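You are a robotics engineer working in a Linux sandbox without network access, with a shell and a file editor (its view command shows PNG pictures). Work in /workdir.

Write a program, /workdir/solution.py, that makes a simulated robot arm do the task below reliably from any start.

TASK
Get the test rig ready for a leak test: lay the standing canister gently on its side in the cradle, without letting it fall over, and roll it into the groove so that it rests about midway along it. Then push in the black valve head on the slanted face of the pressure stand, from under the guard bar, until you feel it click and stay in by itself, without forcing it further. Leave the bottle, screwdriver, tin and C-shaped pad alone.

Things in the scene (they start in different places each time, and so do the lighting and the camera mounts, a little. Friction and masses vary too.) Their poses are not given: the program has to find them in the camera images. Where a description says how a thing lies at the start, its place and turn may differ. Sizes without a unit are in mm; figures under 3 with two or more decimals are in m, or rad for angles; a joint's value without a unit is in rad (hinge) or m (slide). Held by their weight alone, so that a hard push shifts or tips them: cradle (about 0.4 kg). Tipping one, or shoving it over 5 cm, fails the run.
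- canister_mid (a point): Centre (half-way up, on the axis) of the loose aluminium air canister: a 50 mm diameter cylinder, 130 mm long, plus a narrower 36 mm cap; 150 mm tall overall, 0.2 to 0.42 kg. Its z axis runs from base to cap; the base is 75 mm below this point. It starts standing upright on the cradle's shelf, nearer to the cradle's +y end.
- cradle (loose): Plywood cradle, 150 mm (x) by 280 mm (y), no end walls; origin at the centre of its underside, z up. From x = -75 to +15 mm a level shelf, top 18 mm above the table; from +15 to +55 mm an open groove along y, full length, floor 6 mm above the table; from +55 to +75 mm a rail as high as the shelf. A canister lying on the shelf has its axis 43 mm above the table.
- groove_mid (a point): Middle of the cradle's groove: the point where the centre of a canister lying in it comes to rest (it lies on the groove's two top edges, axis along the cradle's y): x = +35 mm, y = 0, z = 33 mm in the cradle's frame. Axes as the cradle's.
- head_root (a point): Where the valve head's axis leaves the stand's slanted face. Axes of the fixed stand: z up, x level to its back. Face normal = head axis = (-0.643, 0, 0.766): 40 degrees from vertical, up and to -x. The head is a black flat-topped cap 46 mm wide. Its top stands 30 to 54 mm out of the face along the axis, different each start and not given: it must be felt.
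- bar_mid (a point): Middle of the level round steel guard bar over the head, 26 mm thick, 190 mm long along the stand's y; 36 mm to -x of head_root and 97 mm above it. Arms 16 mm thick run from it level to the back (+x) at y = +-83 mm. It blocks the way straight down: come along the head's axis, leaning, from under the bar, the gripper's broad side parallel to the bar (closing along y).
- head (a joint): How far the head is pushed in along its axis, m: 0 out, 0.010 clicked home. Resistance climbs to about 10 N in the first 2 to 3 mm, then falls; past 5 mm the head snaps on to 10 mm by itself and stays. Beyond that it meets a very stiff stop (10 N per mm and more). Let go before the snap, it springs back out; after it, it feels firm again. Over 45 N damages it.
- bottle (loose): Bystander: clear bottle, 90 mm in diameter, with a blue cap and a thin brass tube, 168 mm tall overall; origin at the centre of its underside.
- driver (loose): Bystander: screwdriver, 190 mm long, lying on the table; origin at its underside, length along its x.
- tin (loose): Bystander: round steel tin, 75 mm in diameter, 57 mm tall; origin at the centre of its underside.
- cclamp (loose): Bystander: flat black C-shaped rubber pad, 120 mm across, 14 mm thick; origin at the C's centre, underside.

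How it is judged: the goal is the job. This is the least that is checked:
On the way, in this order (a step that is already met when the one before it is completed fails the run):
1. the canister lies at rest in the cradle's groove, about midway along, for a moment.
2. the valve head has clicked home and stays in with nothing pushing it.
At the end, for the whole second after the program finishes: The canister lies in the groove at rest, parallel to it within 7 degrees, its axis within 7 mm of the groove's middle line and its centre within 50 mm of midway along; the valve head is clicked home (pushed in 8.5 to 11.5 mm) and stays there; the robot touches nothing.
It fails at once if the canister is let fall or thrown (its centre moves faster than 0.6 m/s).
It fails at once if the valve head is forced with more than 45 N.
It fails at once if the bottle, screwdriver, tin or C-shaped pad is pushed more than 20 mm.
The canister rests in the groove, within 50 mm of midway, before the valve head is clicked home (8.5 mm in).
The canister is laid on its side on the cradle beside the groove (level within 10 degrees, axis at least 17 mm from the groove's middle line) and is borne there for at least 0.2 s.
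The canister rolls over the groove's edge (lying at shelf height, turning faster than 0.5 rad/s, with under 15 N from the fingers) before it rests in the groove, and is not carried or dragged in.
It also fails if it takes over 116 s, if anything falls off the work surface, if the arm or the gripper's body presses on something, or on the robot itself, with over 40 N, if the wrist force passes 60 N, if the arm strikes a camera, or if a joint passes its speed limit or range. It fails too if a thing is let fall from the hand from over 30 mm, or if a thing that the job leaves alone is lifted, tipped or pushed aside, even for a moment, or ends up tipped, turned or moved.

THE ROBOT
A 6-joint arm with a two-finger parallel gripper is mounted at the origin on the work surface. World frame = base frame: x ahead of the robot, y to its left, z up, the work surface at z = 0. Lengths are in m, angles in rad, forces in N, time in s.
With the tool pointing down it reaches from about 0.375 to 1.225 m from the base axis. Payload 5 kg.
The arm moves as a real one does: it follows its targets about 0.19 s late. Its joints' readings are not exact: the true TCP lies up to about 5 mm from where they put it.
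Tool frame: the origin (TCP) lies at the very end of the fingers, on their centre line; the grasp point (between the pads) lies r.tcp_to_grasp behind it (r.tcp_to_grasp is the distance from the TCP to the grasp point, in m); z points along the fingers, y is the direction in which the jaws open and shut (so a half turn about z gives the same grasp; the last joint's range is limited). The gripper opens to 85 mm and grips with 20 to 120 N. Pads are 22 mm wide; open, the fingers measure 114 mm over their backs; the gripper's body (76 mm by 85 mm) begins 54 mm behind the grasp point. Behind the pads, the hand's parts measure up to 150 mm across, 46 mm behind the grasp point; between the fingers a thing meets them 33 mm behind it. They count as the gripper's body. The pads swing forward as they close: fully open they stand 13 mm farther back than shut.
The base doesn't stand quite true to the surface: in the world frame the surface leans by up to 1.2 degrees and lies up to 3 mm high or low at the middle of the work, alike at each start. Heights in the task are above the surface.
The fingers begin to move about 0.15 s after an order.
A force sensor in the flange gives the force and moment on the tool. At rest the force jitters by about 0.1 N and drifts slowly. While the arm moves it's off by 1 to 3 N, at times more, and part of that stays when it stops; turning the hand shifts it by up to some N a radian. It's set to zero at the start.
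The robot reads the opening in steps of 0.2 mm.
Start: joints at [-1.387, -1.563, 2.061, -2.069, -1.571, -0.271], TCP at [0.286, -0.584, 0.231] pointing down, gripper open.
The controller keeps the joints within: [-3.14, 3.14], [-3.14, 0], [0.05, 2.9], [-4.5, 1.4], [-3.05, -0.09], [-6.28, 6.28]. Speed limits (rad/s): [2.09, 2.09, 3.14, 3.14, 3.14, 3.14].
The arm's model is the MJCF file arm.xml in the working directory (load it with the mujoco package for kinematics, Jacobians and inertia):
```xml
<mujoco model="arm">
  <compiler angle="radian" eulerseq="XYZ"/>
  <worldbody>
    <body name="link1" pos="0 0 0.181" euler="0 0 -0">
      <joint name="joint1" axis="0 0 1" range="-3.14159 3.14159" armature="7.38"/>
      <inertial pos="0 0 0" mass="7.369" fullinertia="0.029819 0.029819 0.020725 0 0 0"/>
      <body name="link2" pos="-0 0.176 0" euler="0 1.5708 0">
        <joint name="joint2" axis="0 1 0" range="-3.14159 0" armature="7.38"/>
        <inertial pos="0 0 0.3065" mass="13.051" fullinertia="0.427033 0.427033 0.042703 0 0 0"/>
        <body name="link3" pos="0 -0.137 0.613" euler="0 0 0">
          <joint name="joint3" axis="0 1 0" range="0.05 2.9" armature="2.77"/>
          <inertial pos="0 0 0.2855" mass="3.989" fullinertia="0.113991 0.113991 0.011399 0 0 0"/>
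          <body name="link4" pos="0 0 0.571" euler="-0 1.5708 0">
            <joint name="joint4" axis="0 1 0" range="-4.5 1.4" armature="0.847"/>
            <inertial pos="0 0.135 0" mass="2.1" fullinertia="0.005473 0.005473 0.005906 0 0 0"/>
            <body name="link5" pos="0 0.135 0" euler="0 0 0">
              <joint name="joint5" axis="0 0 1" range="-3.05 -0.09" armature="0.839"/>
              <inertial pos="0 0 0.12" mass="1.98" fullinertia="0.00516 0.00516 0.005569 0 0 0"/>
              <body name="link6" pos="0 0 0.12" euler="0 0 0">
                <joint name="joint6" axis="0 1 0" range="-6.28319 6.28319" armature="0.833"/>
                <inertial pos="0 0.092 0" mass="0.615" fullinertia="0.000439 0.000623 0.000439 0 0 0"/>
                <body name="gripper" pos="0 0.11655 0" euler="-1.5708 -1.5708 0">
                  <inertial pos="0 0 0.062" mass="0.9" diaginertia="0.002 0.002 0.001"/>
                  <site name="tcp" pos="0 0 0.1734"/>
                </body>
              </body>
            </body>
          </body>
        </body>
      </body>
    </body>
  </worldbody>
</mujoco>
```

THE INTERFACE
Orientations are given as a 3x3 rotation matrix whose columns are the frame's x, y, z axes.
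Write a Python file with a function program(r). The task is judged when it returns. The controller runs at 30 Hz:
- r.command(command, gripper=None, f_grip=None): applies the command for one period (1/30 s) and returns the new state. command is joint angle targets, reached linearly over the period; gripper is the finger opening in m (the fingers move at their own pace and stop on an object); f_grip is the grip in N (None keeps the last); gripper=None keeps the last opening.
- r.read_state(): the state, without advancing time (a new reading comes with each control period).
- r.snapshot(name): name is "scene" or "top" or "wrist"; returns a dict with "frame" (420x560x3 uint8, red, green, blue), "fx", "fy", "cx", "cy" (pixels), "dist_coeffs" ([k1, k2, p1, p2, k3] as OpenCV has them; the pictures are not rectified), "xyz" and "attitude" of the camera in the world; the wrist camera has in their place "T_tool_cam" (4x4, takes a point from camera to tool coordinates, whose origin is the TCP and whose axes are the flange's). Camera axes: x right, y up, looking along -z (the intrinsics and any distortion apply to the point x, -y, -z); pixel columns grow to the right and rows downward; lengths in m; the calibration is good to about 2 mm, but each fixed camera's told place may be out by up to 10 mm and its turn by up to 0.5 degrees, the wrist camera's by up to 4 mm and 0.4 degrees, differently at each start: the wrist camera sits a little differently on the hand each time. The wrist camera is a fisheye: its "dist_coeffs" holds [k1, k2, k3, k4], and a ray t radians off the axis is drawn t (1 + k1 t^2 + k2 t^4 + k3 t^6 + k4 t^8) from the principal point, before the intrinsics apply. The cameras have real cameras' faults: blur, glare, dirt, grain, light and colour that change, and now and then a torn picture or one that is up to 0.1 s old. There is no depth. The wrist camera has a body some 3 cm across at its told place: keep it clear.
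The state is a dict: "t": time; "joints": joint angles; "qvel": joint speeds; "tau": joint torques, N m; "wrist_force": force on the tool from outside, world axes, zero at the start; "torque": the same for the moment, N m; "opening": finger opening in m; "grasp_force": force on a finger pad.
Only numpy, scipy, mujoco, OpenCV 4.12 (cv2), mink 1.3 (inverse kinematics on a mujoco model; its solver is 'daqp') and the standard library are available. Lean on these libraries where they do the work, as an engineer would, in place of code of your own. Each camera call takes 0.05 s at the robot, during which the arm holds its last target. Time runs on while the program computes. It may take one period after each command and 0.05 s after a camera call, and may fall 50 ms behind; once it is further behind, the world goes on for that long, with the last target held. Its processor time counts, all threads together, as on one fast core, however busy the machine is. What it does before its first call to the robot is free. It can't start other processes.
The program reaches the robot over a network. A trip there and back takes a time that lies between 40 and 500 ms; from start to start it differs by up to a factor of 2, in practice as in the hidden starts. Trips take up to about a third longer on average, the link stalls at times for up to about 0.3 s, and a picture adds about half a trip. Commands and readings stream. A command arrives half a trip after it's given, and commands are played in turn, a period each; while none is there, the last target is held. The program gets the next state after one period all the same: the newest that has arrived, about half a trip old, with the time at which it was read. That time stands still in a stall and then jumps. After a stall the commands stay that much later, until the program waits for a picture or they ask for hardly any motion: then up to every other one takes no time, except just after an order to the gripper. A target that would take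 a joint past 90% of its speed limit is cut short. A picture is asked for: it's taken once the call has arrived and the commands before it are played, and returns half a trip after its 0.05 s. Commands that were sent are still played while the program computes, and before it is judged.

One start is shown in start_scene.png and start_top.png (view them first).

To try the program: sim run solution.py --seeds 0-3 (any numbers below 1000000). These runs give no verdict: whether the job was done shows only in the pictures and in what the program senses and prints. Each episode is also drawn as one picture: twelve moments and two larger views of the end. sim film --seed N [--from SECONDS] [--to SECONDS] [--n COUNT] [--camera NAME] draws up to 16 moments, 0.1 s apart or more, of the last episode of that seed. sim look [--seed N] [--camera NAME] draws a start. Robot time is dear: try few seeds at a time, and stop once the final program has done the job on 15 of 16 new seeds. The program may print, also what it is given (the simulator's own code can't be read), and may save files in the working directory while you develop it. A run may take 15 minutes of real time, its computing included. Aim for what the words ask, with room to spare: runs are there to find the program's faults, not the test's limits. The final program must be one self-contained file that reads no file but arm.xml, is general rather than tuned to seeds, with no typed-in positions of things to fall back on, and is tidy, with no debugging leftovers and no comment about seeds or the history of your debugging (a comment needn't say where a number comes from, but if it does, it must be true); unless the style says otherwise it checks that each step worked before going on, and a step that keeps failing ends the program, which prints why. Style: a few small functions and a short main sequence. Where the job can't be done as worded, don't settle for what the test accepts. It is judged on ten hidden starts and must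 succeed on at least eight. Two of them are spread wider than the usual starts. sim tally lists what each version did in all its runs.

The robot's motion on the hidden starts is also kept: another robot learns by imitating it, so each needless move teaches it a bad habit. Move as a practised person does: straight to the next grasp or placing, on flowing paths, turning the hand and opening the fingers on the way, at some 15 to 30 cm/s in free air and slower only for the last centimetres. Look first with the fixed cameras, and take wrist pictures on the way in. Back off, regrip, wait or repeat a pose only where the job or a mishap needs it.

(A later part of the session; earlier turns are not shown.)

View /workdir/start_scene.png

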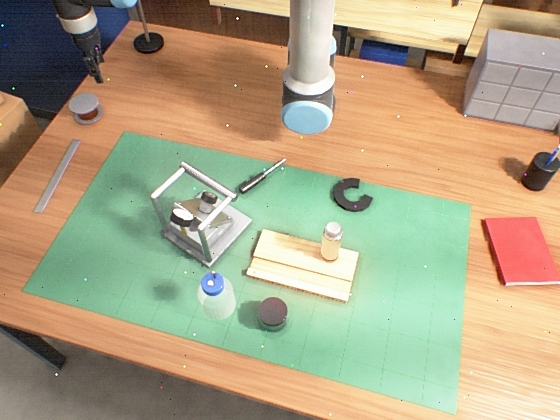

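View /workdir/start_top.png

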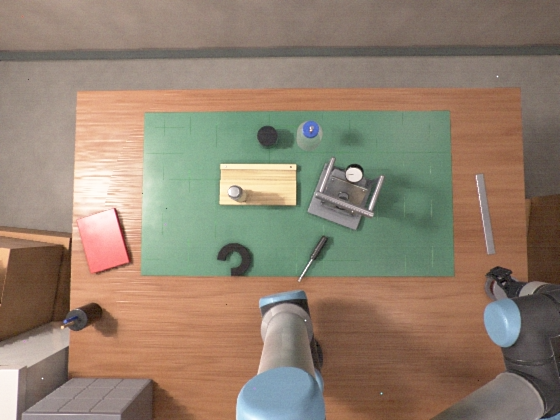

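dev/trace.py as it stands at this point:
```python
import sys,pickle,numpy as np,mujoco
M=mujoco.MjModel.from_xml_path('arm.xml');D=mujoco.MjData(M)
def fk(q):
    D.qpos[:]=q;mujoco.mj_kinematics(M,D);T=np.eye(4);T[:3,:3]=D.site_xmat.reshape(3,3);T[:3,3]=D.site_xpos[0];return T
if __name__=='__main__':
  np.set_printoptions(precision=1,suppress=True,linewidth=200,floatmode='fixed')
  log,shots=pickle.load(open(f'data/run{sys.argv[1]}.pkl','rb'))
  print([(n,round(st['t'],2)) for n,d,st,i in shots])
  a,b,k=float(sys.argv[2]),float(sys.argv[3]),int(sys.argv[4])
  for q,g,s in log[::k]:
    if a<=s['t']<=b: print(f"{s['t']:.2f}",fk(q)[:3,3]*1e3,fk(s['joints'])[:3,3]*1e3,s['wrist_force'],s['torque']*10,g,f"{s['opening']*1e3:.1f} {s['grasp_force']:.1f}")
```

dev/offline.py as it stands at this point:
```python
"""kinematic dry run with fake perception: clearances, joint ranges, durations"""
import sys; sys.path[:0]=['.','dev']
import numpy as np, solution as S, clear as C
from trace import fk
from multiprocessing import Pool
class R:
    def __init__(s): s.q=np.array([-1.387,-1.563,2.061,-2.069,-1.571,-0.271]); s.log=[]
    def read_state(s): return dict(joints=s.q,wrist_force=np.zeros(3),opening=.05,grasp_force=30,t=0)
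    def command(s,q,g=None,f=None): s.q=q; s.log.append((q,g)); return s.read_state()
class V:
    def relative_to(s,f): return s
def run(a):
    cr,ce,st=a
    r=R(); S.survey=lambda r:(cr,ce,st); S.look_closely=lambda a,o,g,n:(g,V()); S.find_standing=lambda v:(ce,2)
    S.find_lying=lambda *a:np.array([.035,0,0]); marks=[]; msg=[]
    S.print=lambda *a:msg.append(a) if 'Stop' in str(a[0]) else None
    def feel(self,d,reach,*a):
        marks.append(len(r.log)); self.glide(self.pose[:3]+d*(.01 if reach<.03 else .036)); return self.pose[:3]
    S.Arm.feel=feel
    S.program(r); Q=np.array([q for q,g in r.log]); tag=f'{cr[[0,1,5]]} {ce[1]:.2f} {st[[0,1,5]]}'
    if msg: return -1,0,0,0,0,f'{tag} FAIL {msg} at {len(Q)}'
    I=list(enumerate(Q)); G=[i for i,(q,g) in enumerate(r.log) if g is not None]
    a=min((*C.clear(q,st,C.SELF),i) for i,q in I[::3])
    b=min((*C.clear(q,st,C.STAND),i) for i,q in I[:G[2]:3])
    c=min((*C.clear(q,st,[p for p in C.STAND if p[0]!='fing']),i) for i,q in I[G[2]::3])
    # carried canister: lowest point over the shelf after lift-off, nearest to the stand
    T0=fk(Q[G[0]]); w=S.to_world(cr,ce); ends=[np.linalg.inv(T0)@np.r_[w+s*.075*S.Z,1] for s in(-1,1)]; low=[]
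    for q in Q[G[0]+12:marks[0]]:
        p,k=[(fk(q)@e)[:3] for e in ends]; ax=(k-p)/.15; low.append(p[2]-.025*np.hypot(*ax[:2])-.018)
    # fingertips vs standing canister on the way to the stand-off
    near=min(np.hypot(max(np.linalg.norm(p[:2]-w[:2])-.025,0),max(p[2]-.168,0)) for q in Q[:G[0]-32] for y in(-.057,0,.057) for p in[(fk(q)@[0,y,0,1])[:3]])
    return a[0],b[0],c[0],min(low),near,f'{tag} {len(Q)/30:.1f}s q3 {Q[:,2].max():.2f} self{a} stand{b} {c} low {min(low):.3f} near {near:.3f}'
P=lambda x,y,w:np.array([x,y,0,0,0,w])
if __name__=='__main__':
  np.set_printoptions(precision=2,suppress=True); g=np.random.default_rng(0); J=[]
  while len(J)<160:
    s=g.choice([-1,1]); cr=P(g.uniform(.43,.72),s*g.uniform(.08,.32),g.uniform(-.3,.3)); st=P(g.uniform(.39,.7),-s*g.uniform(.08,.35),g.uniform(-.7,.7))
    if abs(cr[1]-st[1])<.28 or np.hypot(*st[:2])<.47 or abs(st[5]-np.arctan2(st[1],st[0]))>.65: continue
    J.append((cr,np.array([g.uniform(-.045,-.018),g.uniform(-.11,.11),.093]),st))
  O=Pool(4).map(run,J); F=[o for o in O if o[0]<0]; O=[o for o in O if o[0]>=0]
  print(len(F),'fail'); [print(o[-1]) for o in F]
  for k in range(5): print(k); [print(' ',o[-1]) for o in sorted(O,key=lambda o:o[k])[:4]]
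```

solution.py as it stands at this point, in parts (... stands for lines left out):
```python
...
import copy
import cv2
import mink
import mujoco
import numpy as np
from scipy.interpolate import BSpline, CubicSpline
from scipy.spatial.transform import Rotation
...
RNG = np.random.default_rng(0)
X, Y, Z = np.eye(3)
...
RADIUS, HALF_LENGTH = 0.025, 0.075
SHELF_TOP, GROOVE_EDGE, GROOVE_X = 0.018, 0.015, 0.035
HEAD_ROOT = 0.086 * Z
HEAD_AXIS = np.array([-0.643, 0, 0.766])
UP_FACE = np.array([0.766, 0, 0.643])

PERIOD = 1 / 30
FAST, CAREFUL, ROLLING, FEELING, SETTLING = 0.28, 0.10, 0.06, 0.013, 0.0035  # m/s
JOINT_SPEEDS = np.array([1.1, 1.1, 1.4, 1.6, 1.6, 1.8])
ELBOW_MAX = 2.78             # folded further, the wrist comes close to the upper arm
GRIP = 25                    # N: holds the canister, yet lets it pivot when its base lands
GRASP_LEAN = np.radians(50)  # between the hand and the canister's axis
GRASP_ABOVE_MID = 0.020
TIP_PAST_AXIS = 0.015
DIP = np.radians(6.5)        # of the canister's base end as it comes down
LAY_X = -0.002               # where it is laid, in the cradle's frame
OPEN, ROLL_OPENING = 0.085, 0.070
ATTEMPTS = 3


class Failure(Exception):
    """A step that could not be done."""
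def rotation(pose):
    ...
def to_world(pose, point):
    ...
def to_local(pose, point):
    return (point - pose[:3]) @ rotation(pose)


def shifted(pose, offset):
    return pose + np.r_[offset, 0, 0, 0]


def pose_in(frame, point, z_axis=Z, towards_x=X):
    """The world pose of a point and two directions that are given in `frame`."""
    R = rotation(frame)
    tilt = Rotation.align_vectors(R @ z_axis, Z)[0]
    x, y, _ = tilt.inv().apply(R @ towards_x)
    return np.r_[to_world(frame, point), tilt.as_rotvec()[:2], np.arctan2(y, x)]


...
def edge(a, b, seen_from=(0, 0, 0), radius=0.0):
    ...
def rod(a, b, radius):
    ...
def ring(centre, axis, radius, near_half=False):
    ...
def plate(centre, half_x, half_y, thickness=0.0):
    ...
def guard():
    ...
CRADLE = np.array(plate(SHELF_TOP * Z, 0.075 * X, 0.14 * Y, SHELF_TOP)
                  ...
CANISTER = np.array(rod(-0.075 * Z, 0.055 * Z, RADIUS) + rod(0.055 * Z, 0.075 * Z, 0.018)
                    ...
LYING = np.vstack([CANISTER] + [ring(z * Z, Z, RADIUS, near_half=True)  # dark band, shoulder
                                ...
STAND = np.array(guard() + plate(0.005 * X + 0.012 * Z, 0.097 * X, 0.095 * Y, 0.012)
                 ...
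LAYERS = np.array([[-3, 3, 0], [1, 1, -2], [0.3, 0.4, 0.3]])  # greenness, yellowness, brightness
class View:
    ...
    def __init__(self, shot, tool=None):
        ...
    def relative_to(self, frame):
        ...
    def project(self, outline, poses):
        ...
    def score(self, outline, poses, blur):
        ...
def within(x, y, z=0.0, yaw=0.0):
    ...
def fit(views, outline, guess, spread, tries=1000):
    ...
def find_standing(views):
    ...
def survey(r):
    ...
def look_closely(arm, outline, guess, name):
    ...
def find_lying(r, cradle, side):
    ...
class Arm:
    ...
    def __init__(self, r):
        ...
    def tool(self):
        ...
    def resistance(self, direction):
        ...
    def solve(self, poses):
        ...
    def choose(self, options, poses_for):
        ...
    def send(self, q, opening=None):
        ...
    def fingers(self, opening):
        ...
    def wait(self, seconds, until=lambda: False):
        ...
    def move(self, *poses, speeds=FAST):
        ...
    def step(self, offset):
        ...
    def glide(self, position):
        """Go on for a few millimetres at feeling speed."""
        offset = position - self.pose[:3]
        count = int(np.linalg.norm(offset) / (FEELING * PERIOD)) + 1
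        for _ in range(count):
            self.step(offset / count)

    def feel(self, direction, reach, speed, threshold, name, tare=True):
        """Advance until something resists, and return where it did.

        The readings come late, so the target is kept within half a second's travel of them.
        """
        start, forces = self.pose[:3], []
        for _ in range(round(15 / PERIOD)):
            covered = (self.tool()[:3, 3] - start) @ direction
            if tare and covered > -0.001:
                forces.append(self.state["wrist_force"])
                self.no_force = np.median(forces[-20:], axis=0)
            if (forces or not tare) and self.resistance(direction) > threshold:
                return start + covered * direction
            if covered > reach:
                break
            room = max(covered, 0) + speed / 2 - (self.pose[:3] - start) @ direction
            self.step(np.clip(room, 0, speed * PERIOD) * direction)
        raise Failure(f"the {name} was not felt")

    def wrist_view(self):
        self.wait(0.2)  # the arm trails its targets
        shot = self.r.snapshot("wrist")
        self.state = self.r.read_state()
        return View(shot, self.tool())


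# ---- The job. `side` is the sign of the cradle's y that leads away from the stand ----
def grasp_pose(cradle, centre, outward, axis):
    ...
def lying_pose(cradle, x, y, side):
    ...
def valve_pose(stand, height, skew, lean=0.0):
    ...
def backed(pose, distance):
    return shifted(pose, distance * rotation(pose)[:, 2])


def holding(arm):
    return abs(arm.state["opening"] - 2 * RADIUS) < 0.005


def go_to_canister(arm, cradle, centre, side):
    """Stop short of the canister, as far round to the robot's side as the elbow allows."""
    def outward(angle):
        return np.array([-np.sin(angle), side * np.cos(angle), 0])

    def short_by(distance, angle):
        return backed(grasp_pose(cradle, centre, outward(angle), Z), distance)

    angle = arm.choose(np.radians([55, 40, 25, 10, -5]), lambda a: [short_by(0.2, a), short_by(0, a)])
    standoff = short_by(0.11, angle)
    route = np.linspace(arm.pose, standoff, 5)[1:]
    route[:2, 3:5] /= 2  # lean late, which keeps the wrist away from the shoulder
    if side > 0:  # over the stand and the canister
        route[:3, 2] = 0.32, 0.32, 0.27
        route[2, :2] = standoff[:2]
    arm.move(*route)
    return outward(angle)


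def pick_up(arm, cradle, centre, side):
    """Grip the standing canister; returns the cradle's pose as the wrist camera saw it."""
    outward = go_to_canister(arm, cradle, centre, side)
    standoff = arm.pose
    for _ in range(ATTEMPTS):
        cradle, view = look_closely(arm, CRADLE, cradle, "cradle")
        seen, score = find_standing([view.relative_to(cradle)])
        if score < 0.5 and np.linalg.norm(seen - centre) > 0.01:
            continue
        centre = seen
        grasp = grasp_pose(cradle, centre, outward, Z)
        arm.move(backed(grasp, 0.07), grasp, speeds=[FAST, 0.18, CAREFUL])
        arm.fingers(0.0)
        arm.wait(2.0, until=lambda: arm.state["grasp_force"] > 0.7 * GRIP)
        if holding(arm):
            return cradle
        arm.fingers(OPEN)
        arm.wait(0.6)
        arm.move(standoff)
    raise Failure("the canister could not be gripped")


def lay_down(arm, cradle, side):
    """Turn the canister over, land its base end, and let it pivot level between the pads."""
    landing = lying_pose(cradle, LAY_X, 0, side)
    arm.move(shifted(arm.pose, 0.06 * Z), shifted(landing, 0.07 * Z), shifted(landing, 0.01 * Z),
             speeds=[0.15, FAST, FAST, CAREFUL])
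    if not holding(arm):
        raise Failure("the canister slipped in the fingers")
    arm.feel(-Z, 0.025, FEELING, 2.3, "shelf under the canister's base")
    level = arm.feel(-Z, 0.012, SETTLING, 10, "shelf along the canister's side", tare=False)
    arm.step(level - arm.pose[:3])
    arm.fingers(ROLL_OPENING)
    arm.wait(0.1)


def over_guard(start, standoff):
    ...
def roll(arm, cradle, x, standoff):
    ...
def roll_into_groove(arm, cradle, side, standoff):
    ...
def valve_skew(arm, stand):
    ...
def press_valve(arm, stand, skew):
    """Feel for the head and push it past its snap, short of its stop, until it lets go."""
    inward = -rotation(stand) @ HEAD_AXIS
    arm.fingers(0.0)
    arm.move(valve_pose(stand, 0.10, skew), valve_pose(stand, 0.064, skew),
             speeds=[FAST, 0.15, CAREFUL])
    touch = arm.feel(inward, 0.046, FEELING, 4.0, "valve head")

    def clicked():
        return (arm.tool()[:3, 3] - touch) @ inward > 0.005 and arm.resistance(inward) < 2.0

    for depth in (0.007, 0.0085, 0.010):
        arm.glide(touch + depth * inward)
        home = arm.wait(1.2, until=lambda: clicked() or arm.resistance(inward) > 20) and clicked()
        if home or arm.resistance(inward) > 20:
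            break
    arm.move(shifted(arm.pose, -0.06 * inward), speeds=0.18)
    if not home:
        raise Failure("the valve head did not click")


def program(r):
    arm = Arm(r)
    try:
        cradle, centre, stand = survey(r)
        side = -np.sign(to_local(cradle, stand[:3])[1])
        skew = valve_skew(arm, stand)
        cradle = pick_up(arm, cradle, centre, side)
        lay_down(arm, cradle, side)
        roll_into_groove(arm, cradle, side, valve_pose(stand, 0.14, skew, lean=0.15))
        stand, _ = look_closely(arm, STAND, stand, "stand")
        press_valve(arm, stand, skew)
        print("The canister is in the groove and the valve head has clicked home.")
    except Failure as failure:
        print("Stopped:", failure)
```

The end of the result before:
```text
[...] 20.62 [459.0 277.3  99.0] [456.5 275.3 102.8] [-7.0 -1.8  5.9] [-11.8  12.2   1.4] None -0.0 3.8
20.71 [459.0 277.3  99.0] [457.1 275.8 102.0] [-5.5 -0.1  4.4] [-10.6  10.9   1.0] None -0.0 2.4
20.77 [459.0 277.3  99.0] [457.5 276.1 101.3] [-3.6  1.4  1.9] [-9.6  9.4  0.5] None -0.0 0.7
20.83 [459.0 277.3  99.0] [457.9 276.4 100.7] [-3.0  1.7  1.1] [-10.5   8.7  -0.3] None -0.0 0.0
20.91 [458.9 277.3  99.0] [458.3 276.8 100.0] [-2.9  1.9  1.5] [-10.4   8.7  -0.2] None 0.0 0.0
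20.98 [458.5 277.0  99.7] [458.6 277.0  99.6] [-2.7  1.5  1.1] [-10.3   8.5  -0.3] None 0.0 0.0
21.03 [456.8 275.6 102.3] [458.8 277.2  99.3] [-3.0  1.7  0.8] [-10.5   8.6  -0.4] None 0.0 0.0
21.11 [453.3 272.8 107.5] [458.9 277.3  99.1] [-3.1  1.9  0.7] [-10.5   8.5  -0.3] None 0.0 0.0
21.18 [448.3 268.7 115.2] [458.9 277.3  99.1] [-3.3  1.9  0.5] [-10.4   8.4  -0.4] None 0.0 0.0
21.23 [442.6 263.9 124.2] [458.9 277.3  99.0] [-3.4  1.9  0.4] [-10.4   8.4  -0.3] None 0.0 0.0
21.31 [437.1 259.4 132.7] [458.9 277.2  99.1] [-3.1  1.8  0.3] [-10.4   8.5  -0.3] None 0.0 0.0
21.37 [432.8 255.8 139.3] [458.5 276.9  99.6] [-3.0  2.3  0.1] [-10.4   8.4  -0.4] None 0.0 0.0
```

```bash
cd /workdir; cat > dev/soft.py <<'E'
import sys,pickle,numpy as np; sys.path.insert(0,'dev')
from trace import fk
for s in sys.argv[1:]:
    log,_=pickle.load(open(f'data/run{s}.pkl','rb')); G=[i for i,(q,g,x) in enumerate(log) if g is not None][1]
    L=log[G-130:G+12]; z=np.array([fk(x['joints'])[2,3] for q,g,x in L])*1e3; T=np.array([x['torque'] for q,g,x in L]); F=np.array([x['wrist_force'][2] for q,g,x in L])
    i0=np.argmax((z<z[-1]+16)&(np.arange(len(z))>10)); i0=np.where(z>z[-1]+14)[0][-1]
    dT=np.linalg.norm(T-T[i0],axis=1); dF=F-np.median(F[i0-4:i0+2]); k=np.arange(len(z))>i0
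    at=lambda c:z[np.argmax(c&k)] if (c&k).any() else np.nan
    print(s,f'first {at(dT>.12):.1f} det {at(dF>2.3):.1f} hard {at(dF>8):.1f} end {z[-8]:.1f} soft {at(dT>.12)-at(dF>8):.1f} afterdet {at(dF>2.3)-at(dF>8):.1f}')
E
python dev/soft.py 5 6 8 9
```

```text
5 first 44.3 det 43.5 hard 34.3 end 34.1 soft 10.0 afterdet 9.2
6 first 44.8 det 43.6 hard 34.7 end 34.5 soft 10.2 afterdet 9.0
8 first 44.7 det 43.4 hard 35.6 end 35.4 soft 9.1 afterdet 7.9
9 first 45.5 det 44.7 hard 35.5 end 35.2 soft 10.1 afterdet 9.2
```

```bash
cd /workdir; python - <<'E'
v=open('solution.py').read()
v=v.replace("FAST, CAREFUL, ROLLING, FEELING, SETTLING = 0.28, 0.10, 0.06, 0.013, 0.0035  # m/s","FAST, CAREFUL, ROLLING, FEELING = 0.28, 0.10, 0.06, 0.013  # m/s")
v=v.replace("def feel(self, direction, reach, speed, threshold, name, tare=True):","def feel(self, direction, reach, threshold, name):")
v=v.replace('''            if tare and covered > -0.001:
                forces.append(self.state["wrist_force"])
                self.no_force = np.median(forces[-20:], axis=0)
            if (forces or not tare) and self.resistance(direction) > threshold:
                return start + covered * direction
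''','''            if covered > -0.001:
                forces.append(self.state["wrist_force"])
                self.no_force = np.median(forces[-20:], axis=0)
                if self.resistance(direction) > threshold:
                    return start + covered * direction
''').replace("+ speed / 2 -","+ FEELING / 2 -").replace("np.clip(room, 0, speed * PERIOD)","np.clip(room, 0, FEELING * PERIOD)").replace("0.046, FEELING, 4.0","0.046, 4.0")
a=v.index('    arm.feel(-Z, 0.025'); b=v.index('    arm.fingers(ROLL_OPENING)')
v=v[:a]+'''    arm.glide(arm.feel(-Z, 0.025, 2.3, "shelf") - PIVOT_TRAVEL * Z)
    arm.wait(0.1)
'''+v[b:]
v=v.replace("LAY_X = -0.002 ","PIVOT_TRAVEL = 0.007         # from feeling the base land to just short of lying level\nLAY_X = -0.002 ")
v=v.replace("        self.wait(0.2)  # the arm trails its targets\n","        self.wait(0.27, until=lambda: np.abs(self.state[\"joints\"] - self.q).max() < 0.003)\n")
v=v.replace("    def wrist_view(self):\n",'    def wrist_view(self):\n        """A picture once the arm has caught up with its target."""\n')
open('solution.py','w').write(v)
E
python - <<'E'
import sys,pickle,numpy as np; sys.path.insert(0,'dev')
from trace import fk
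np.set_printoptions(precision=1,suppress=True)
for s in(5,6,8,9):
    log,sh=pickle.load(open(f'data/run{s}.pkl','rb')); n,d,x,i=sh[2]; c=fk(log[i-1][0])[:3,3]
    print([(round(k['t'],2),round(np.linalg.norm(fk(k['joints'])[:3,3]-c)*1e3,1).item()) for k in [log[i-1][2],x,log[i][2],log[i+2][2]]])
E
sed -i 's/def feel(self,d,reach,\*a):/def feel(self,d,reach,*a):/; s/S.find_lying=lambda \*a:np.array(\[.035,0,0\])/S.find_lying=lambda *a:np.array([.035,0])/; s/g.uniform(.43,.72),s\*g.uniform(.08,.32),g.uniform(-.3,.3)/g.uniform(.42,.76),s*g.uniform(.03,.38),g.uniform(-.5,.5)/; s/g.uniform(.39,.7),-s\*g.uniform(.08,.35),g.uniform(-.7,.7)/g.uniform(.36,.76),-s*g.uniform(.03,.42),g.uniform(-.9,.9)/; s/<160/<240/; s/>.65: cont/>.75: cont/' dev/offline.py; OMP_NUM_THREADS=1 python dev/offline.py | cut -c1-200
```

```text
[(3.88, 7.7), (4.19, 0.3), (4.39, 0.0), (4.46, 0.0)]
[(5.17, 16.2), (5.55, 0.2), (5.75, 0.0), (5.83, 0.0)]
[(5.86, 34.5), (6.24, 0.7), (6.43, 0.1), (6.51, 0.0)]
[(4.1, 24.5), (4.58, 0.2), (4.81, 0.0), (4.86, 0.0)]
0 fail
0
  [ 0.45  0.35 -0.49] 0.05 [ 0.5  -0.09 -0.06] 17.7s q3 2.76 self(0.03, 'cam', 'fa1', 126) stand(0.034, 'fing', 'bar', 375) (0.0, 'body', 'bar', 435) low 0.010 near 0.048
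  [ 0.44  0.28 -0.41] 0.06 [ 0.52 -0.37 -0.05] 18.0s q3 2.58 self(0.032, 'cam', 'fa1', 120) stand(0.052, 'fing', 'bar', 387) (0.0, 'body', 'bar', 498) low 0.010 near 0.048
  [ 0.46  0.17 -0.5 ] 0.07 [ 0.66 -0.36 -0.65] 17.1s q3 2.46 self(0.035, 'cam', 'fa1', 111) stand(0.052, 'fing', 'bar', 360) (0.0, 'body', 'bar', 471) low 0.010 near 0.048
  [ 0.5   0.33 -0.32] 0.04 [ 0.55 -0.08 -0.35] 17.3s q3 2.74 self(0.036, 'cam', 'fa1', 126) stand(0.04, 'fing', 'bar', 363) (0.0, 'body', 'bar', 442) low 0.010 near 0.048
1
  [0.75 0.24 0.41] -0.10 [ 0.5  -0.14  0.41] 16.9s q3 2.72 self(0.074, 'body', 'fa1', 180) stand(0.007, 'w1', 'armL', 138) (0.0, 'body', 'bar', 466) low 0.010 near 0.048
  [ 0.76 -0.09  0.14] -0.03 [0.44 0.19 0.45] 15.7s q3 2.77 self(0.07, 'links', 'ua0', 324) stand(0.027, 'fing', 'bar', 309) (0.0, 'body', 'bar', 350) low 0.010 near 0.048
  [ 0.68 -0.37  0.09] 0.02 [0.49 0.1  0.31] 15.1s q3 2.71 self(0.101, 'links', 'ua0', 300) stand(0.029, 'fing', 'bar', 297) (0.0, 'body', 'bar', 334) low 0.010 near 0.048
  [0.61 0.21 0.13] -0.02 [ 0.39 -0.33 -0.68] 17.1s q3 2.74 self(0.075, 'body', 'fa1', 156) stand(0.029, 'fing', 'bar', 357) (0.0, 'body', 'bar', 394) low 0.010 near 0.048
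2
  [ 0.51  0.04 -0.48] 0.01 [ 0.69 -0.39  0.19] 16.2s q3 2.58 self(0.053, 'body', 'fa1', 96) stand(0.052, 'fing', 'bar', 333) (0.0, 'body', 'bar', 445) low 0.010 near 0.048
  [ 0.74  0.32 -0.5 ] 0.08 [ 0.7  -0.04  0.41] 17.7s q3 2.50 self(0.039, 'cam', 'fa1', 135) stand(0.052, 'fing', 'bar', 372) (0.0, 'body', 'bar', 489) low 0.010 near 0.048
  [ 0.52 -0.18 -0.47] -0.03 [0.41 0.29 0.26] 15.5s q3 2.77 self(0.067, 'w2a', 'ua0', 459) stand(0.04, 'fing', 'bar', 306) (0.0, 'body', 'bar', 388) low 0.010 near 0.048
  [0.76 0.37 0.19] 0.05 [ 0.62 -0.3  -0.2 ] 18.3s q3 2.57 self(0.069, 'body', 'fa1', 183) stand(0.052, 'fing', 'bar', 396) (0.0, 'body', 'bar', 507) low 0.010 near 0.048
3
  [0.74 0.04 0.36] -0.03 [ 0.51 -0.38 -0.34] 16.5s q3 2.66 self(0.08, 'body', 'fa1', 249) stand(0.052, 'fing', 'bar', 339) (0.0, 'body', 'bar', 452) low 0.010 near 0.048
  [0.62 0.11 0.16] -0.06 [ 0.4  -0.27  0.13] 16.4s q3 2.74 self(0.074, 'body', 'fa1', 168) stand(0.048, 'fing', 'bar', 324) (0.0, 'body', 'bar', 451) low 0.010 near 0.048
  [0.64 0.24 0.45] -0.04 [ 0.52 -0.3  -0.6 ] 16.9s q3 2.75 self(0.074, 'body', 'fa1', 180) stand(0.052, 'fing', 'bar', 351) (0.0, 'body', 'bar', 464) low 0.010 near 0.048
  [0.53 0.05 0.25] -0.06 [ 0.47 -0.3  -0.4 ] 15.9s q3 2.79 self(0.062, 'w2a', 'ua0', 90) stand(0.04, 'fing', 'bar', 321) (0.0, 'body', 'bar', 402) low 0.010 near 0.048
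4
  [ 0.54 -0.16 -0.26] 0.10 [0.48 0.19 0.83] 15.0s q3 2.80 self(0.053, 'w2a', 'ua0', 84) stand(0.046, 'fing', 'bar', 297) (0.0, 'body', 'bar', 394) low 0.010 near 0.048
  [0.47 0.16 0.36] -0.01 [ 0.55 -0.16 -0.29] 16.3s q3 2.77 self(0.068, 'w2a', 'ua0', 480) stand(0.04, 'fing', 'bar', 333) (0.0, 'body', 'bar', 413) low 0.010 near 0.048
  [0.43 0.19 0.5 ] -0.10 [ 0.63 -0.27 -0.1 ] 16.6s q3 2.77 self(0.069, 'w2a', 'ua0', 111) stand(0.052, 'fing', 'bar', 345) (0.0, 'body', 'bar', 455) low 0.010 near 0.048
  [0.48 0.16 0.16] 0.06 [ 0.73 -0.35 -0.75] 16.9s q3 2.68 self(0.071, 'body', 'fa1', 162) stand(0.052, 'fing', 'bar', 354) (0.0, 'body', 'bar', 464) low 0.010 near 0.048
```

```bash
cd /workdir; python - <<'E'
v=open('solution.py').read()
v=v.replace('''def go_to_canister(arm, cradle, centre, side):
    """Stop short of the canister, as far round to the robot's side as the elbow allows."""''','''def go_to_canister(arm, cradle, centre, stand, side):
    """Stop short of the canister, as far round to the robot's side as elbow and stand allow."""''')
v=v.replace('''    angle = arm.choose(np.radians([55, 40, 25, 10, -5]), lambda a: [short_by(0.2, a), short_by(0, a)])
''','''    to_stand = to_local(cradle, stand[:3]) - centre
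    angles = [a for a in np.radians([55, 40, 25, 10, -5]) if outward(a) @ to_stand < 0.08]
    angle = arm.choose(angles, lambda a: [short_by(0.2, a), short_by(0, a)])
''')
v=v.replace("def pick_up(arm, cradle, centre, side):","def pick_up(arm, cradle, centre, stand, side):").replace("go_to_canister(arm, cradle, centre, side)","go_to_canister(arm, cradle, centre, stand, side)").replace("pick_up(arm, cradle, centre, side)","pick_up(arm, cradle, centre, stand, side)")
open('solution.py','w').write(v)
E
OMP_NUM_THREADS=1 python dev/offline.py | cut -c1-200 | head -9
cat solution.py > dev/sab.py; cat >> dev/sab.py <<'E'

_roll, _fs, _fl, calls = roll, find_standing, find_lying, dict(roll=0, fs=0)
def roll(arm, cradle, x, standoff):
    calls['roll'] += 1
    _roll(arm, cradle, x + (0.024 if calls['roll'] == 1 else 0), standoff)
def find_standing(v):
    c, s = _fs(v); calls['fs'] += 1
    if calls['fs'] == 2: c = c + [-0.045, -0.032, 0.02]
    print('standing', c, s); return c, s
def find_lying(*a):
    p = _fl(*a); print('lying', p, a[0].read_state()['t']); return p
E
sim run dev/sab.py --seeds 3
```

```text
0 fail
0
  [ 0.45  0.35 -0.49] 0.05 [ 0.5  -0.09 -0.06] 17.7s q3 2.76 self(0.03, 'cam', 'fa1', 126) stand(0.034, 'fing', 'bar', 375) (0.0, 'body', 'bar', 435) low 0.010 near 0.048
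  [ 0.44  0.28 -0.41] 0.06 [ 0.52 -0.37 -0.05] 18.0s q3 2.58 self(0.032, 'cam', 'fa1', 120) stand(0.052, 'fing', 'bar', 387) (0.0, 'body', 'bar', 498) low 0.010 near 0.048
  [ 0.46  0.17 -0.5 ] 0.07 [ 0.66 -0.36 -0.65] 17.1s q3 2.46 self(0.035, 'cam', 'fa1', 111) stand(0.052, 'fing', 'bar', 360) (0.0, 'body', 'bar', 471) low 0.010 near 0.048
  [ 0.5   0.33 -0.32] 0.04 [ 0.55 -0.08 -0.35] 17.3s q3 2.74 self(0.036, 'cam', 'fa1', 126) stand(0.04, 'fing', 'bar', 363) (0.0, 'body', 'bar', 442) low 0.010 near 0.048
1
  [ 0.76 -0.09  0.14] -0.03 [0.44 0.19 0.45] 15.7s q3 2.77 self(0.07, 'links', 'ua0', 324) stand(0.027, 'fing', 'bar', 309) (0.0, 'body', 'bar', 350) low 0.010 near 0.048
  [ 0.68 -0.37  0.09] 0.02 [0.49 0.1  0.31] 15.1s q3 2.71 self(0.101, 'links', 'ua0', 300) stand(0.029, 'fing', 'bar', 297) (0.0, 'body', 'bar', 334) low 0.010 near 0.048
seed 3: ran (32.54 s, 2.94 s of it while the program computed)
  peaks (forces smoothed over 0.04 s; joint_speed as a share of its limit): {'wrist_N': 8.04, 'joint_speed': 0.58}
  printed:
    standing [-0.02696797  0.03713177  0.093     ] 0.9310577
    standing [-0.07309289  0.00688679  0.113     ] 0.99518806
    standing [-0.02734254  0.03888633  0.093     ] 1.0525067
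    lying [-0.00621366 -0.00234947] 19.4417
    lying [ 0.0355985  -0.00106135] 26.7667
    The canister is in the groove and the valve head has clicked home.
seed 3 drawn, picture: /workdir/pics/film_30_3.png
1 run
```

View /workdir/pics/film_30_3.png

```bash
cd /workdir; awk 'length>100{print FILENAME": "FNR": "length}' solution.py; sed -n '/^def find_standing/,/^# ---- Moving/p;/^# ---- The job/,$p' solution.py
```

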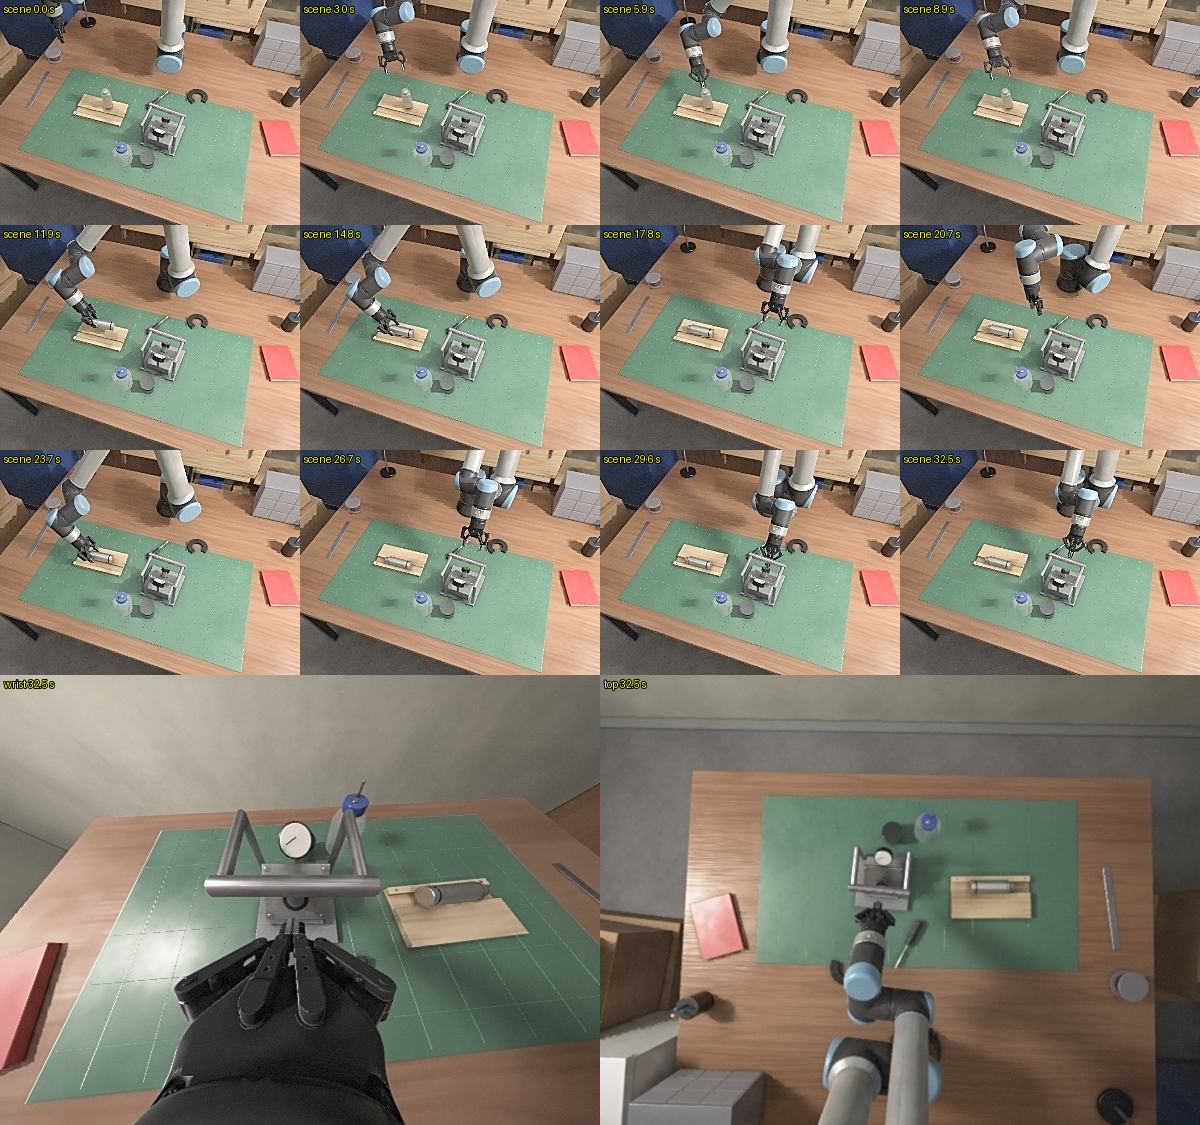

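```text
solution.py: 237: 102
solution.py: 243: 101
def find_standing(views):
    """The standing canister's centre and score, from views relative to the cradle."""
    shelf = np.array([-0.03, 0, SHELF_TOP + HALF_LENGTH, 0, 0, 0])
    pose, score = fit(views, CANISTER, shelf, within(0.028, 0.125))
    return pose[:3], score


def survey(r):
    """By the fixed cameras: the cradle, the canister's centre in its frame, and the stand."""
    in_reach, anywhere = np.array([0.62, 0, 0, 0, 0, 0]), within(0.32, 0.52, yaw=1.2)
    for attempt in range(2 * ATTEMPTS):
        views = [View(r.snapshot(name)) for name in ("scene", "top")]
        if attempt % 2:
            views.reverse()
        tries = 10000 + 4000 * attempt
        first, first_score = fit(views[:1], CRADLE, in_reach, anywhere, tries)
        second, second_score = fit(views[1:], CRADLE, first, within(0.045, 0.045, yaw=0.04))
        centre, can_score = find_standing([*map(View.relative_to, views, (first, second))])
        cradle = (first + second) / 2
        for view, seen in zip(views, (first, second)):  # make the two cameras agree
            view.eye = view.eye + (cradle - seen)[:3]
        stand, stand_score = fit(views, STAND, in_reach, anywhere, tries)
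        scores = np.array([(first_score + second_score) / 2, can_score, stand_score])
        apart = np.linalg.norm(stand[:2] - cradle[:2]) > 0.2
        if apart and np.all(scores > 0.9 ** attempt * np.array([1.1, 0.42, 0.8])):
            return cradle, centre, stand
    raise Failure("the fixed cameras do not show the cradle, the canister and the stand")


def look_closely(arm, outline, guess, name):
    """A pose refined by the wrist camera, and the view it was found in."""
    for attempt in range(2 * ATTEMPTS):
        view = arm.wrist_view()
        pose, score = fit([view], outline, guess, within(0.03, 0.03, 0.014, 0.04))
        if score > 0.9 ** attempt * 0.8:
            return pose, view
    raise Failure(f"the wrist camera does not show the {name}")


def find_lying(r, cradle, side):
    """By the fixed cameras: the lying canister's (x, y) in the cradle, in the groove or beside it."""
    in_groove = np.array([GROOVE_X, 0, 0.033, -side * np.pi / 2, 0, 0])
    on_shelf = np.array([0, 0, SHELF_TOP + RADIUS, -side * np.pi / 2, 0, 0])
    views = []
    for name in ("scene", "top", "scene", "top"):
        view = View(r.snapshot(name))
        seen, _ = fit([view], CRADLE, cradle * [1, 1, 0, 0, 0, 1], within(0.03, 0.03, yaw=0.04), 300)
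        views.append(view.relative_to(seen))
        groove, groove_score = fit(views, LYING, in_groove, within(0.003, 0.06), 120)
        shelf, shelf_score = fit(views, LYING, on_shelf, within(0.012, 0.06), 200)
        if groove_score > max(0.27, 1.3 * shelf_score):
            break
    if max(groove_score, shelf_score) < 0.17:
        raise Failure("the canister is not seen lying in the cradle")
    return groove[:2] if groove_score > shelf_score else shelf[:2]


# ---- Moving ----
# ---- The job. `side` is the sign of the cradle's y that leads away from the stand ----

def grasp_pose(cradle, centre, outward, axis):
    """The hand round a canister whose cap points along `axis`, reaching in from `outward`."""
    back = np.sin(GRASP_LEAN) * outward + np.cos(GRASP_LEAN) * axis
    return pose_in(cradle, centre + GRASP_ABOVE_MID * axis - TIP_PAST_AXIS * back, back, axis)


def lying_pose(cradle, x, y, side):
    """The hand round a canister that rests on the shelf with its cap end raised by DIP."""
    centre = np.array([x, y, SHELF_TOP + RADIUS + HALF_LENGTH * np.sin(DIP)])
    return grasp_pose(cradle, centre, *Rotation.from_rotvec(side * DIP * X).apply([Z, side * Y]))


def valve_pose(stand, height, skew, lean=0.0):
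    """The fingertips `height` out of the face, on the half of the head away from the bar."""
    back = np.cos(skew) * HEAD_AXIS + np.sin(skew) * Y + lean * UP_FACE
    return pose_in(stand, HEAD_ROOT + height * HEAD_AXIS - 0.015 * UP_FACE, back, UP_FACE)


def backed(pose, distance):
    return shifted(pose, distance * rotation(pose)[:, 2])


def holding(arm):
    return abs(arm.state["opening"] - 2 * RADIUS) < 0.005


def go_to_canister(arm, cradle, centre, stand, side):
    """Stop short of the canister, as far round to the robot's side as elbow and stand allow."""
    def outward(angle):
        return np.array([-np.sin(angle), side * np.cos(angle), 0])

    def short_by(distance, angle):
        return backed(grasp_pose(cradle, centre, outward(angle), Z), distance)

    to_stand = to_local(cradle, stand[:3]) - centre
    angles = [a for a in np.radians([55, 40, 25, 10, -5]) if outward(a) @ to_stand < 0.08]
    angle = arm.choose(angles, lambda a: [short_by(0.2, a), short_by(0, a)])
    standoff = short_by(0.11, angle)
    route = np.linspace(arm.pose, standoff, 5)[1:]
    route[:2, 3:5] /= 2  # lean late, which keeps the wrist away from the shoulder
    if side > 0:  # over the stand and the canister
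        route[:3, 2] = 0.32, 0.32, 0.27
        route[2, :2] = standoff[:2]
    arm.move(*route)
    return outward(angle)


def pick_up(arm, cradle, centre, stand, side):
    """Grip the standing canister; returns the cradle's pose as the wrist camera saw it."""
    outward = go_to_canister(arm, cradle, centre, stand, side)
    standoff = arm.pose
    for _ in range(ATTEMPTS):
        cradle, view = look_closely(arm, CRADLE, cradle, "cradle")
        seen, score = find_standing([view.relative_to(cradle)])
        if score < 0.5 and np.linalg.norm(seen - centre) > 0.01:
            continue
        centre = seen
        grasp = grasp_pose(cradle, centre, outward, Z)
        arm.move(backed(grasp, 0.07), grasp, speeds=[FAST, 0.18, CAREFUL])
        arm.fingers(0.0)
        arm.wait(2.0, until=lambda: arm.state["grasp_force"] > 0.7 * GRIP)
        if holding(arm):
            return cradle
        arm.fingers(OPEN)
        arm.wait(0.6)
        arm.move(standoff)
    raise Failure("the canister could not be gripped")


def lay_down(arm, cradle, side):
    """Turn the canister over, land its base end, and let it pivot level between the pads."""
    landing = lying_pose(cradle, LAY_X, 0, side)
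    arm.move(shifted(arm.pose, 0.06 * Z), shifted(landing, 0.07 * Z), shifted(landing, 0.01 * Z),
             speeds=[0.15, FAST, FAST, CAREFUL])
    if not holding(arm):
        raise Failure("the canister slipped in the fingers")
    arm.glide(arm.feel(-Z, 0.025, 2.3, "shelf") - PIVOT_TRAVEL * Z)
    arm.wait(0.1)
    arm.fingers(ROLL_OPENING)
    arm.wait(0.1)


def over_guard(start, standoff):
    """Two poses that lead from over the cradle to the valve's standoff, clear of the guard."""
    poses = start + np.outer([0.5, 0.95], standoff - start)
    poses[:, 2] = 0.25
    poses[:, 3:5] *= 0.75
    return poses


def roll(arm, cradle, x, standoff):
    """Roll the canister between the open fingers from `x` over the edge; sweep on to `standoff`.

    The pad rises as fast as it advances: it then turns the canister instead of skidding it.
    """
    across = rotation(cradle)[:, 0]
    slack = ROLL_OPENING / 2 - RADIUS
    end = slack + GROOVE_EDGE + 0.010 - x
    stroke = [shifted(arm.pose, a * across + b * Z) for a, b in (
        (slack / 3, -0.006), (slack, -0.007), (end - 0.007, 0.011), (end + 0.002, 0.019),
        (end, 0.05), (end - 0.01, 0.13))]
    arm.move(*stroke, *over_guard(stroke[-1], standoff), standoff,
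             speeds=[ROLLING] * 5 + [0.15] + [FAST] * 4)


def roll_into_groove(arm, cradle, side, standoff):
    x, y = LAY_X, 0
    for attempt in range(ATTEMPTS):
        if attempt:
            around = shifted(lying_pose(cradle, x, y, side), -0.009 * Z)
            arm.move(*over_guard(around, standoff)[::-1], shifted(around, 0.15 * Z),
                     shifted(around, 0.06 * Z), around, speeds=[FAST] * 4 + [CAREFUL, 0.04])
        roll(arm, cradle, x, standoff)
        x, y = find_lying(arm.r, cradle, side)
        if x > GROOVE_EDGE:
            break
    if x < GROOVE_EDGE or abs(y) > 0.05:
        raise Failure("the canister does not lie midway in the groove")


def valve_skew(arm, stand):
    """The least sideways lean of the hand that leaves the elbow room to push the head home."""
    return arm.choose(np.radians([0, -8, 8, -16, 16, -24, 24, -32, 32]),
                      lambda skew: [valve_pose(stand, height, skew) for height in (0.09, 0.02)])


def press_valve(arm, stand, skew):
    """Feel for the head and push it past its snap, short of its stop, until it lets go."""
    inward = -rotation(stand) @ HEAD_AXIS
    arm.fingers(0.0)
    arm.move(valve_pose(stand, 0.10, skew), valve_pose(stand, 0.064, skew),
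             speeds=[FAST, 0.15, CAREFUL])
    touch = arm.feel(inward, 0.046, 4.0, "valve head")

    def clicked():
        return (arm.tool()[:3, 3] - touch) @ inward > 0.005 and arm.resistance(inward) < 2.0

    for depth in (0.007, 0.0085, 0.010):
        arm.glide(touch + depth * inward)
        home = arm.wait(1.2, until=lambda: clicked() or arm.resistance(inward) > 20) and clicked()
        if home or arm.resistance(inward) > 20:
            break
    arm.move(shifted(arm.pose, -0.06 * inward), speeds=0.18)
    if not home:
        raise Failure("the valve head did not click")


def program(r):
    arm = Arm(r)
    try:
        cradle, centre, stand = survey(r)
        side = -np.sign(to_local(cradle, stand[:3])[1])
        skew = valve_skew(arm, stand)
        cradle = pick_up(arm, cradle, centre, stand, side)
        lay_down(arm, cradle, side)
        roll_into_groove(arm, cradle, side, valve_pose(stand, 0.14, skew, lean=0.15))
        stand, _ = look_closely(arm, STAND, stand, "stand")
        press_valve(arm, stand, skew)
        print("The canister is in the groove and the valve head has clicked home.")
    except Failure as failure:
        print("Stopped:", failure)
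```

```bash
cd /workdir; python - <<'E'
v=open('solution.py').read()
v=v.replace('''"""By the fixed cameras: the lying canister's (x, y) in the cradle, in the groove or beside it."""''','''"""By the fixed cameras: the lying canister's (x, y) in the cradle's frame."""''')
v=v.replace('''    views = []
    for name in ("scene", "top", "scene", "top"):
        view = View(r.snapshot(name))
        seen, _ = fit([view], CRADLE, cradle * [1, 1, 0, 0, 0, 1], within(0.03, 0.03, yaw=0.04), 300)
''','''    on_table, views = shifted(cradle, -cradle[2] * Z), []
    for name in ("scene", "top", "scene", "top"):  # until it is plainly in the groove
        view = View(r.snapshot(name))
        seen, _ = fit([view], CRADLE, on_table, within(0.035, 0.035, yaw=0.04), 400)
''')
v=v.replace("if groove_score > max(0.27, 1.3 * shelf_score):","if groove_score > max(0.27, 1.3 * shelf_score) and abs(groove[1]) < 0.05:")
v=v.replace("return groove[:2] if groove_score > shelf_score else shelf[:2]","return shelf[:2] if shelf_score > 1.25 * groove_score else groove[:2]")
v=v.replace('''def roll_into_groove(arm, cradle, side, standoff):
''','''def roll_into_groove(arm, cradle, side, standoff):
    """Roll, check from `standoff`, and come back if the canister has stayed on the shelf."""
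''')
v=v.replace('''def holding(arm):''','''def holding(arm):''').replace('''def backed(pose, distance):
    return shifted(pose, distance * rotation(pose)[:, 2])


''','').replace('''def pose_in(frame''','''def backed(pose, distance):
    return shifted(pose, distance * rotation(pose)[:, 2])


def pose_in(frame''')
v=v.replace('''        home = arm.wait(1.2, until=lambda: clicked() or arm.resistance(inward) > 20) and clicked()
        if home or arm.resistance(inward) > 20:
            break
''','''        if arm.wait(1.2, until=lambda: clicked() or arm.resistance(inward) > 20):
            break
    home = clicked()
''')
open('solution.py','w').write(v)
E
sim run solution.py --seeds 100-103
```

```text
seed 100: ran (21.82 s, 1.44 s of it while the program computed)
  peaks (forces smoothed over 0.04 s; joint_speed as a share of its limit): {'wrist_N': 8.54, 'joint_speed': 0.58}
  printed:
    The canister is in the groove and the valve head has clicked home.
seed 101: ran (18.61 s, 1.43 s of it while the program computed)
  peaks (forces smoothed over 0.04 s; joint_speed as a share of its limit): {'wrist_N': 8.13, 'joint_speed': 0.58}
  printed:
    The canister is in the groove and the valve head has clicked home.
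seed 102: ran (21.09 s, 1.54 s of it while the program computed)
  peaks (forces smoothed over 0.04 s; joint_speed as a share of its limit): {'wrist_N': 8.18, 'joint_speed': 0.58}
  printed:
    The canister is in the groove and the valve head has clicked home.
seed 103: ran (20.17 s, 1.44 s of it while the program computed)
  peaks (forces smoothed over 0.04 s; joint_speed as a share of its limit): {'wrist_N': 8.04, 'joint_speed': 0.58}
  printed:
    The canister is in the groove and the valve head has clicked home.
seed 100 drawn, picture: /workdir/pics/film_34_100.png
seed 101 drawn, picture: /workdir/pics/film_34_101.png
seed 102 drawn, picture: /workdir/pics/film_34_102.png
seed 103 drawn, picture: /workdir/pics/film_34_103.png
4 run
```

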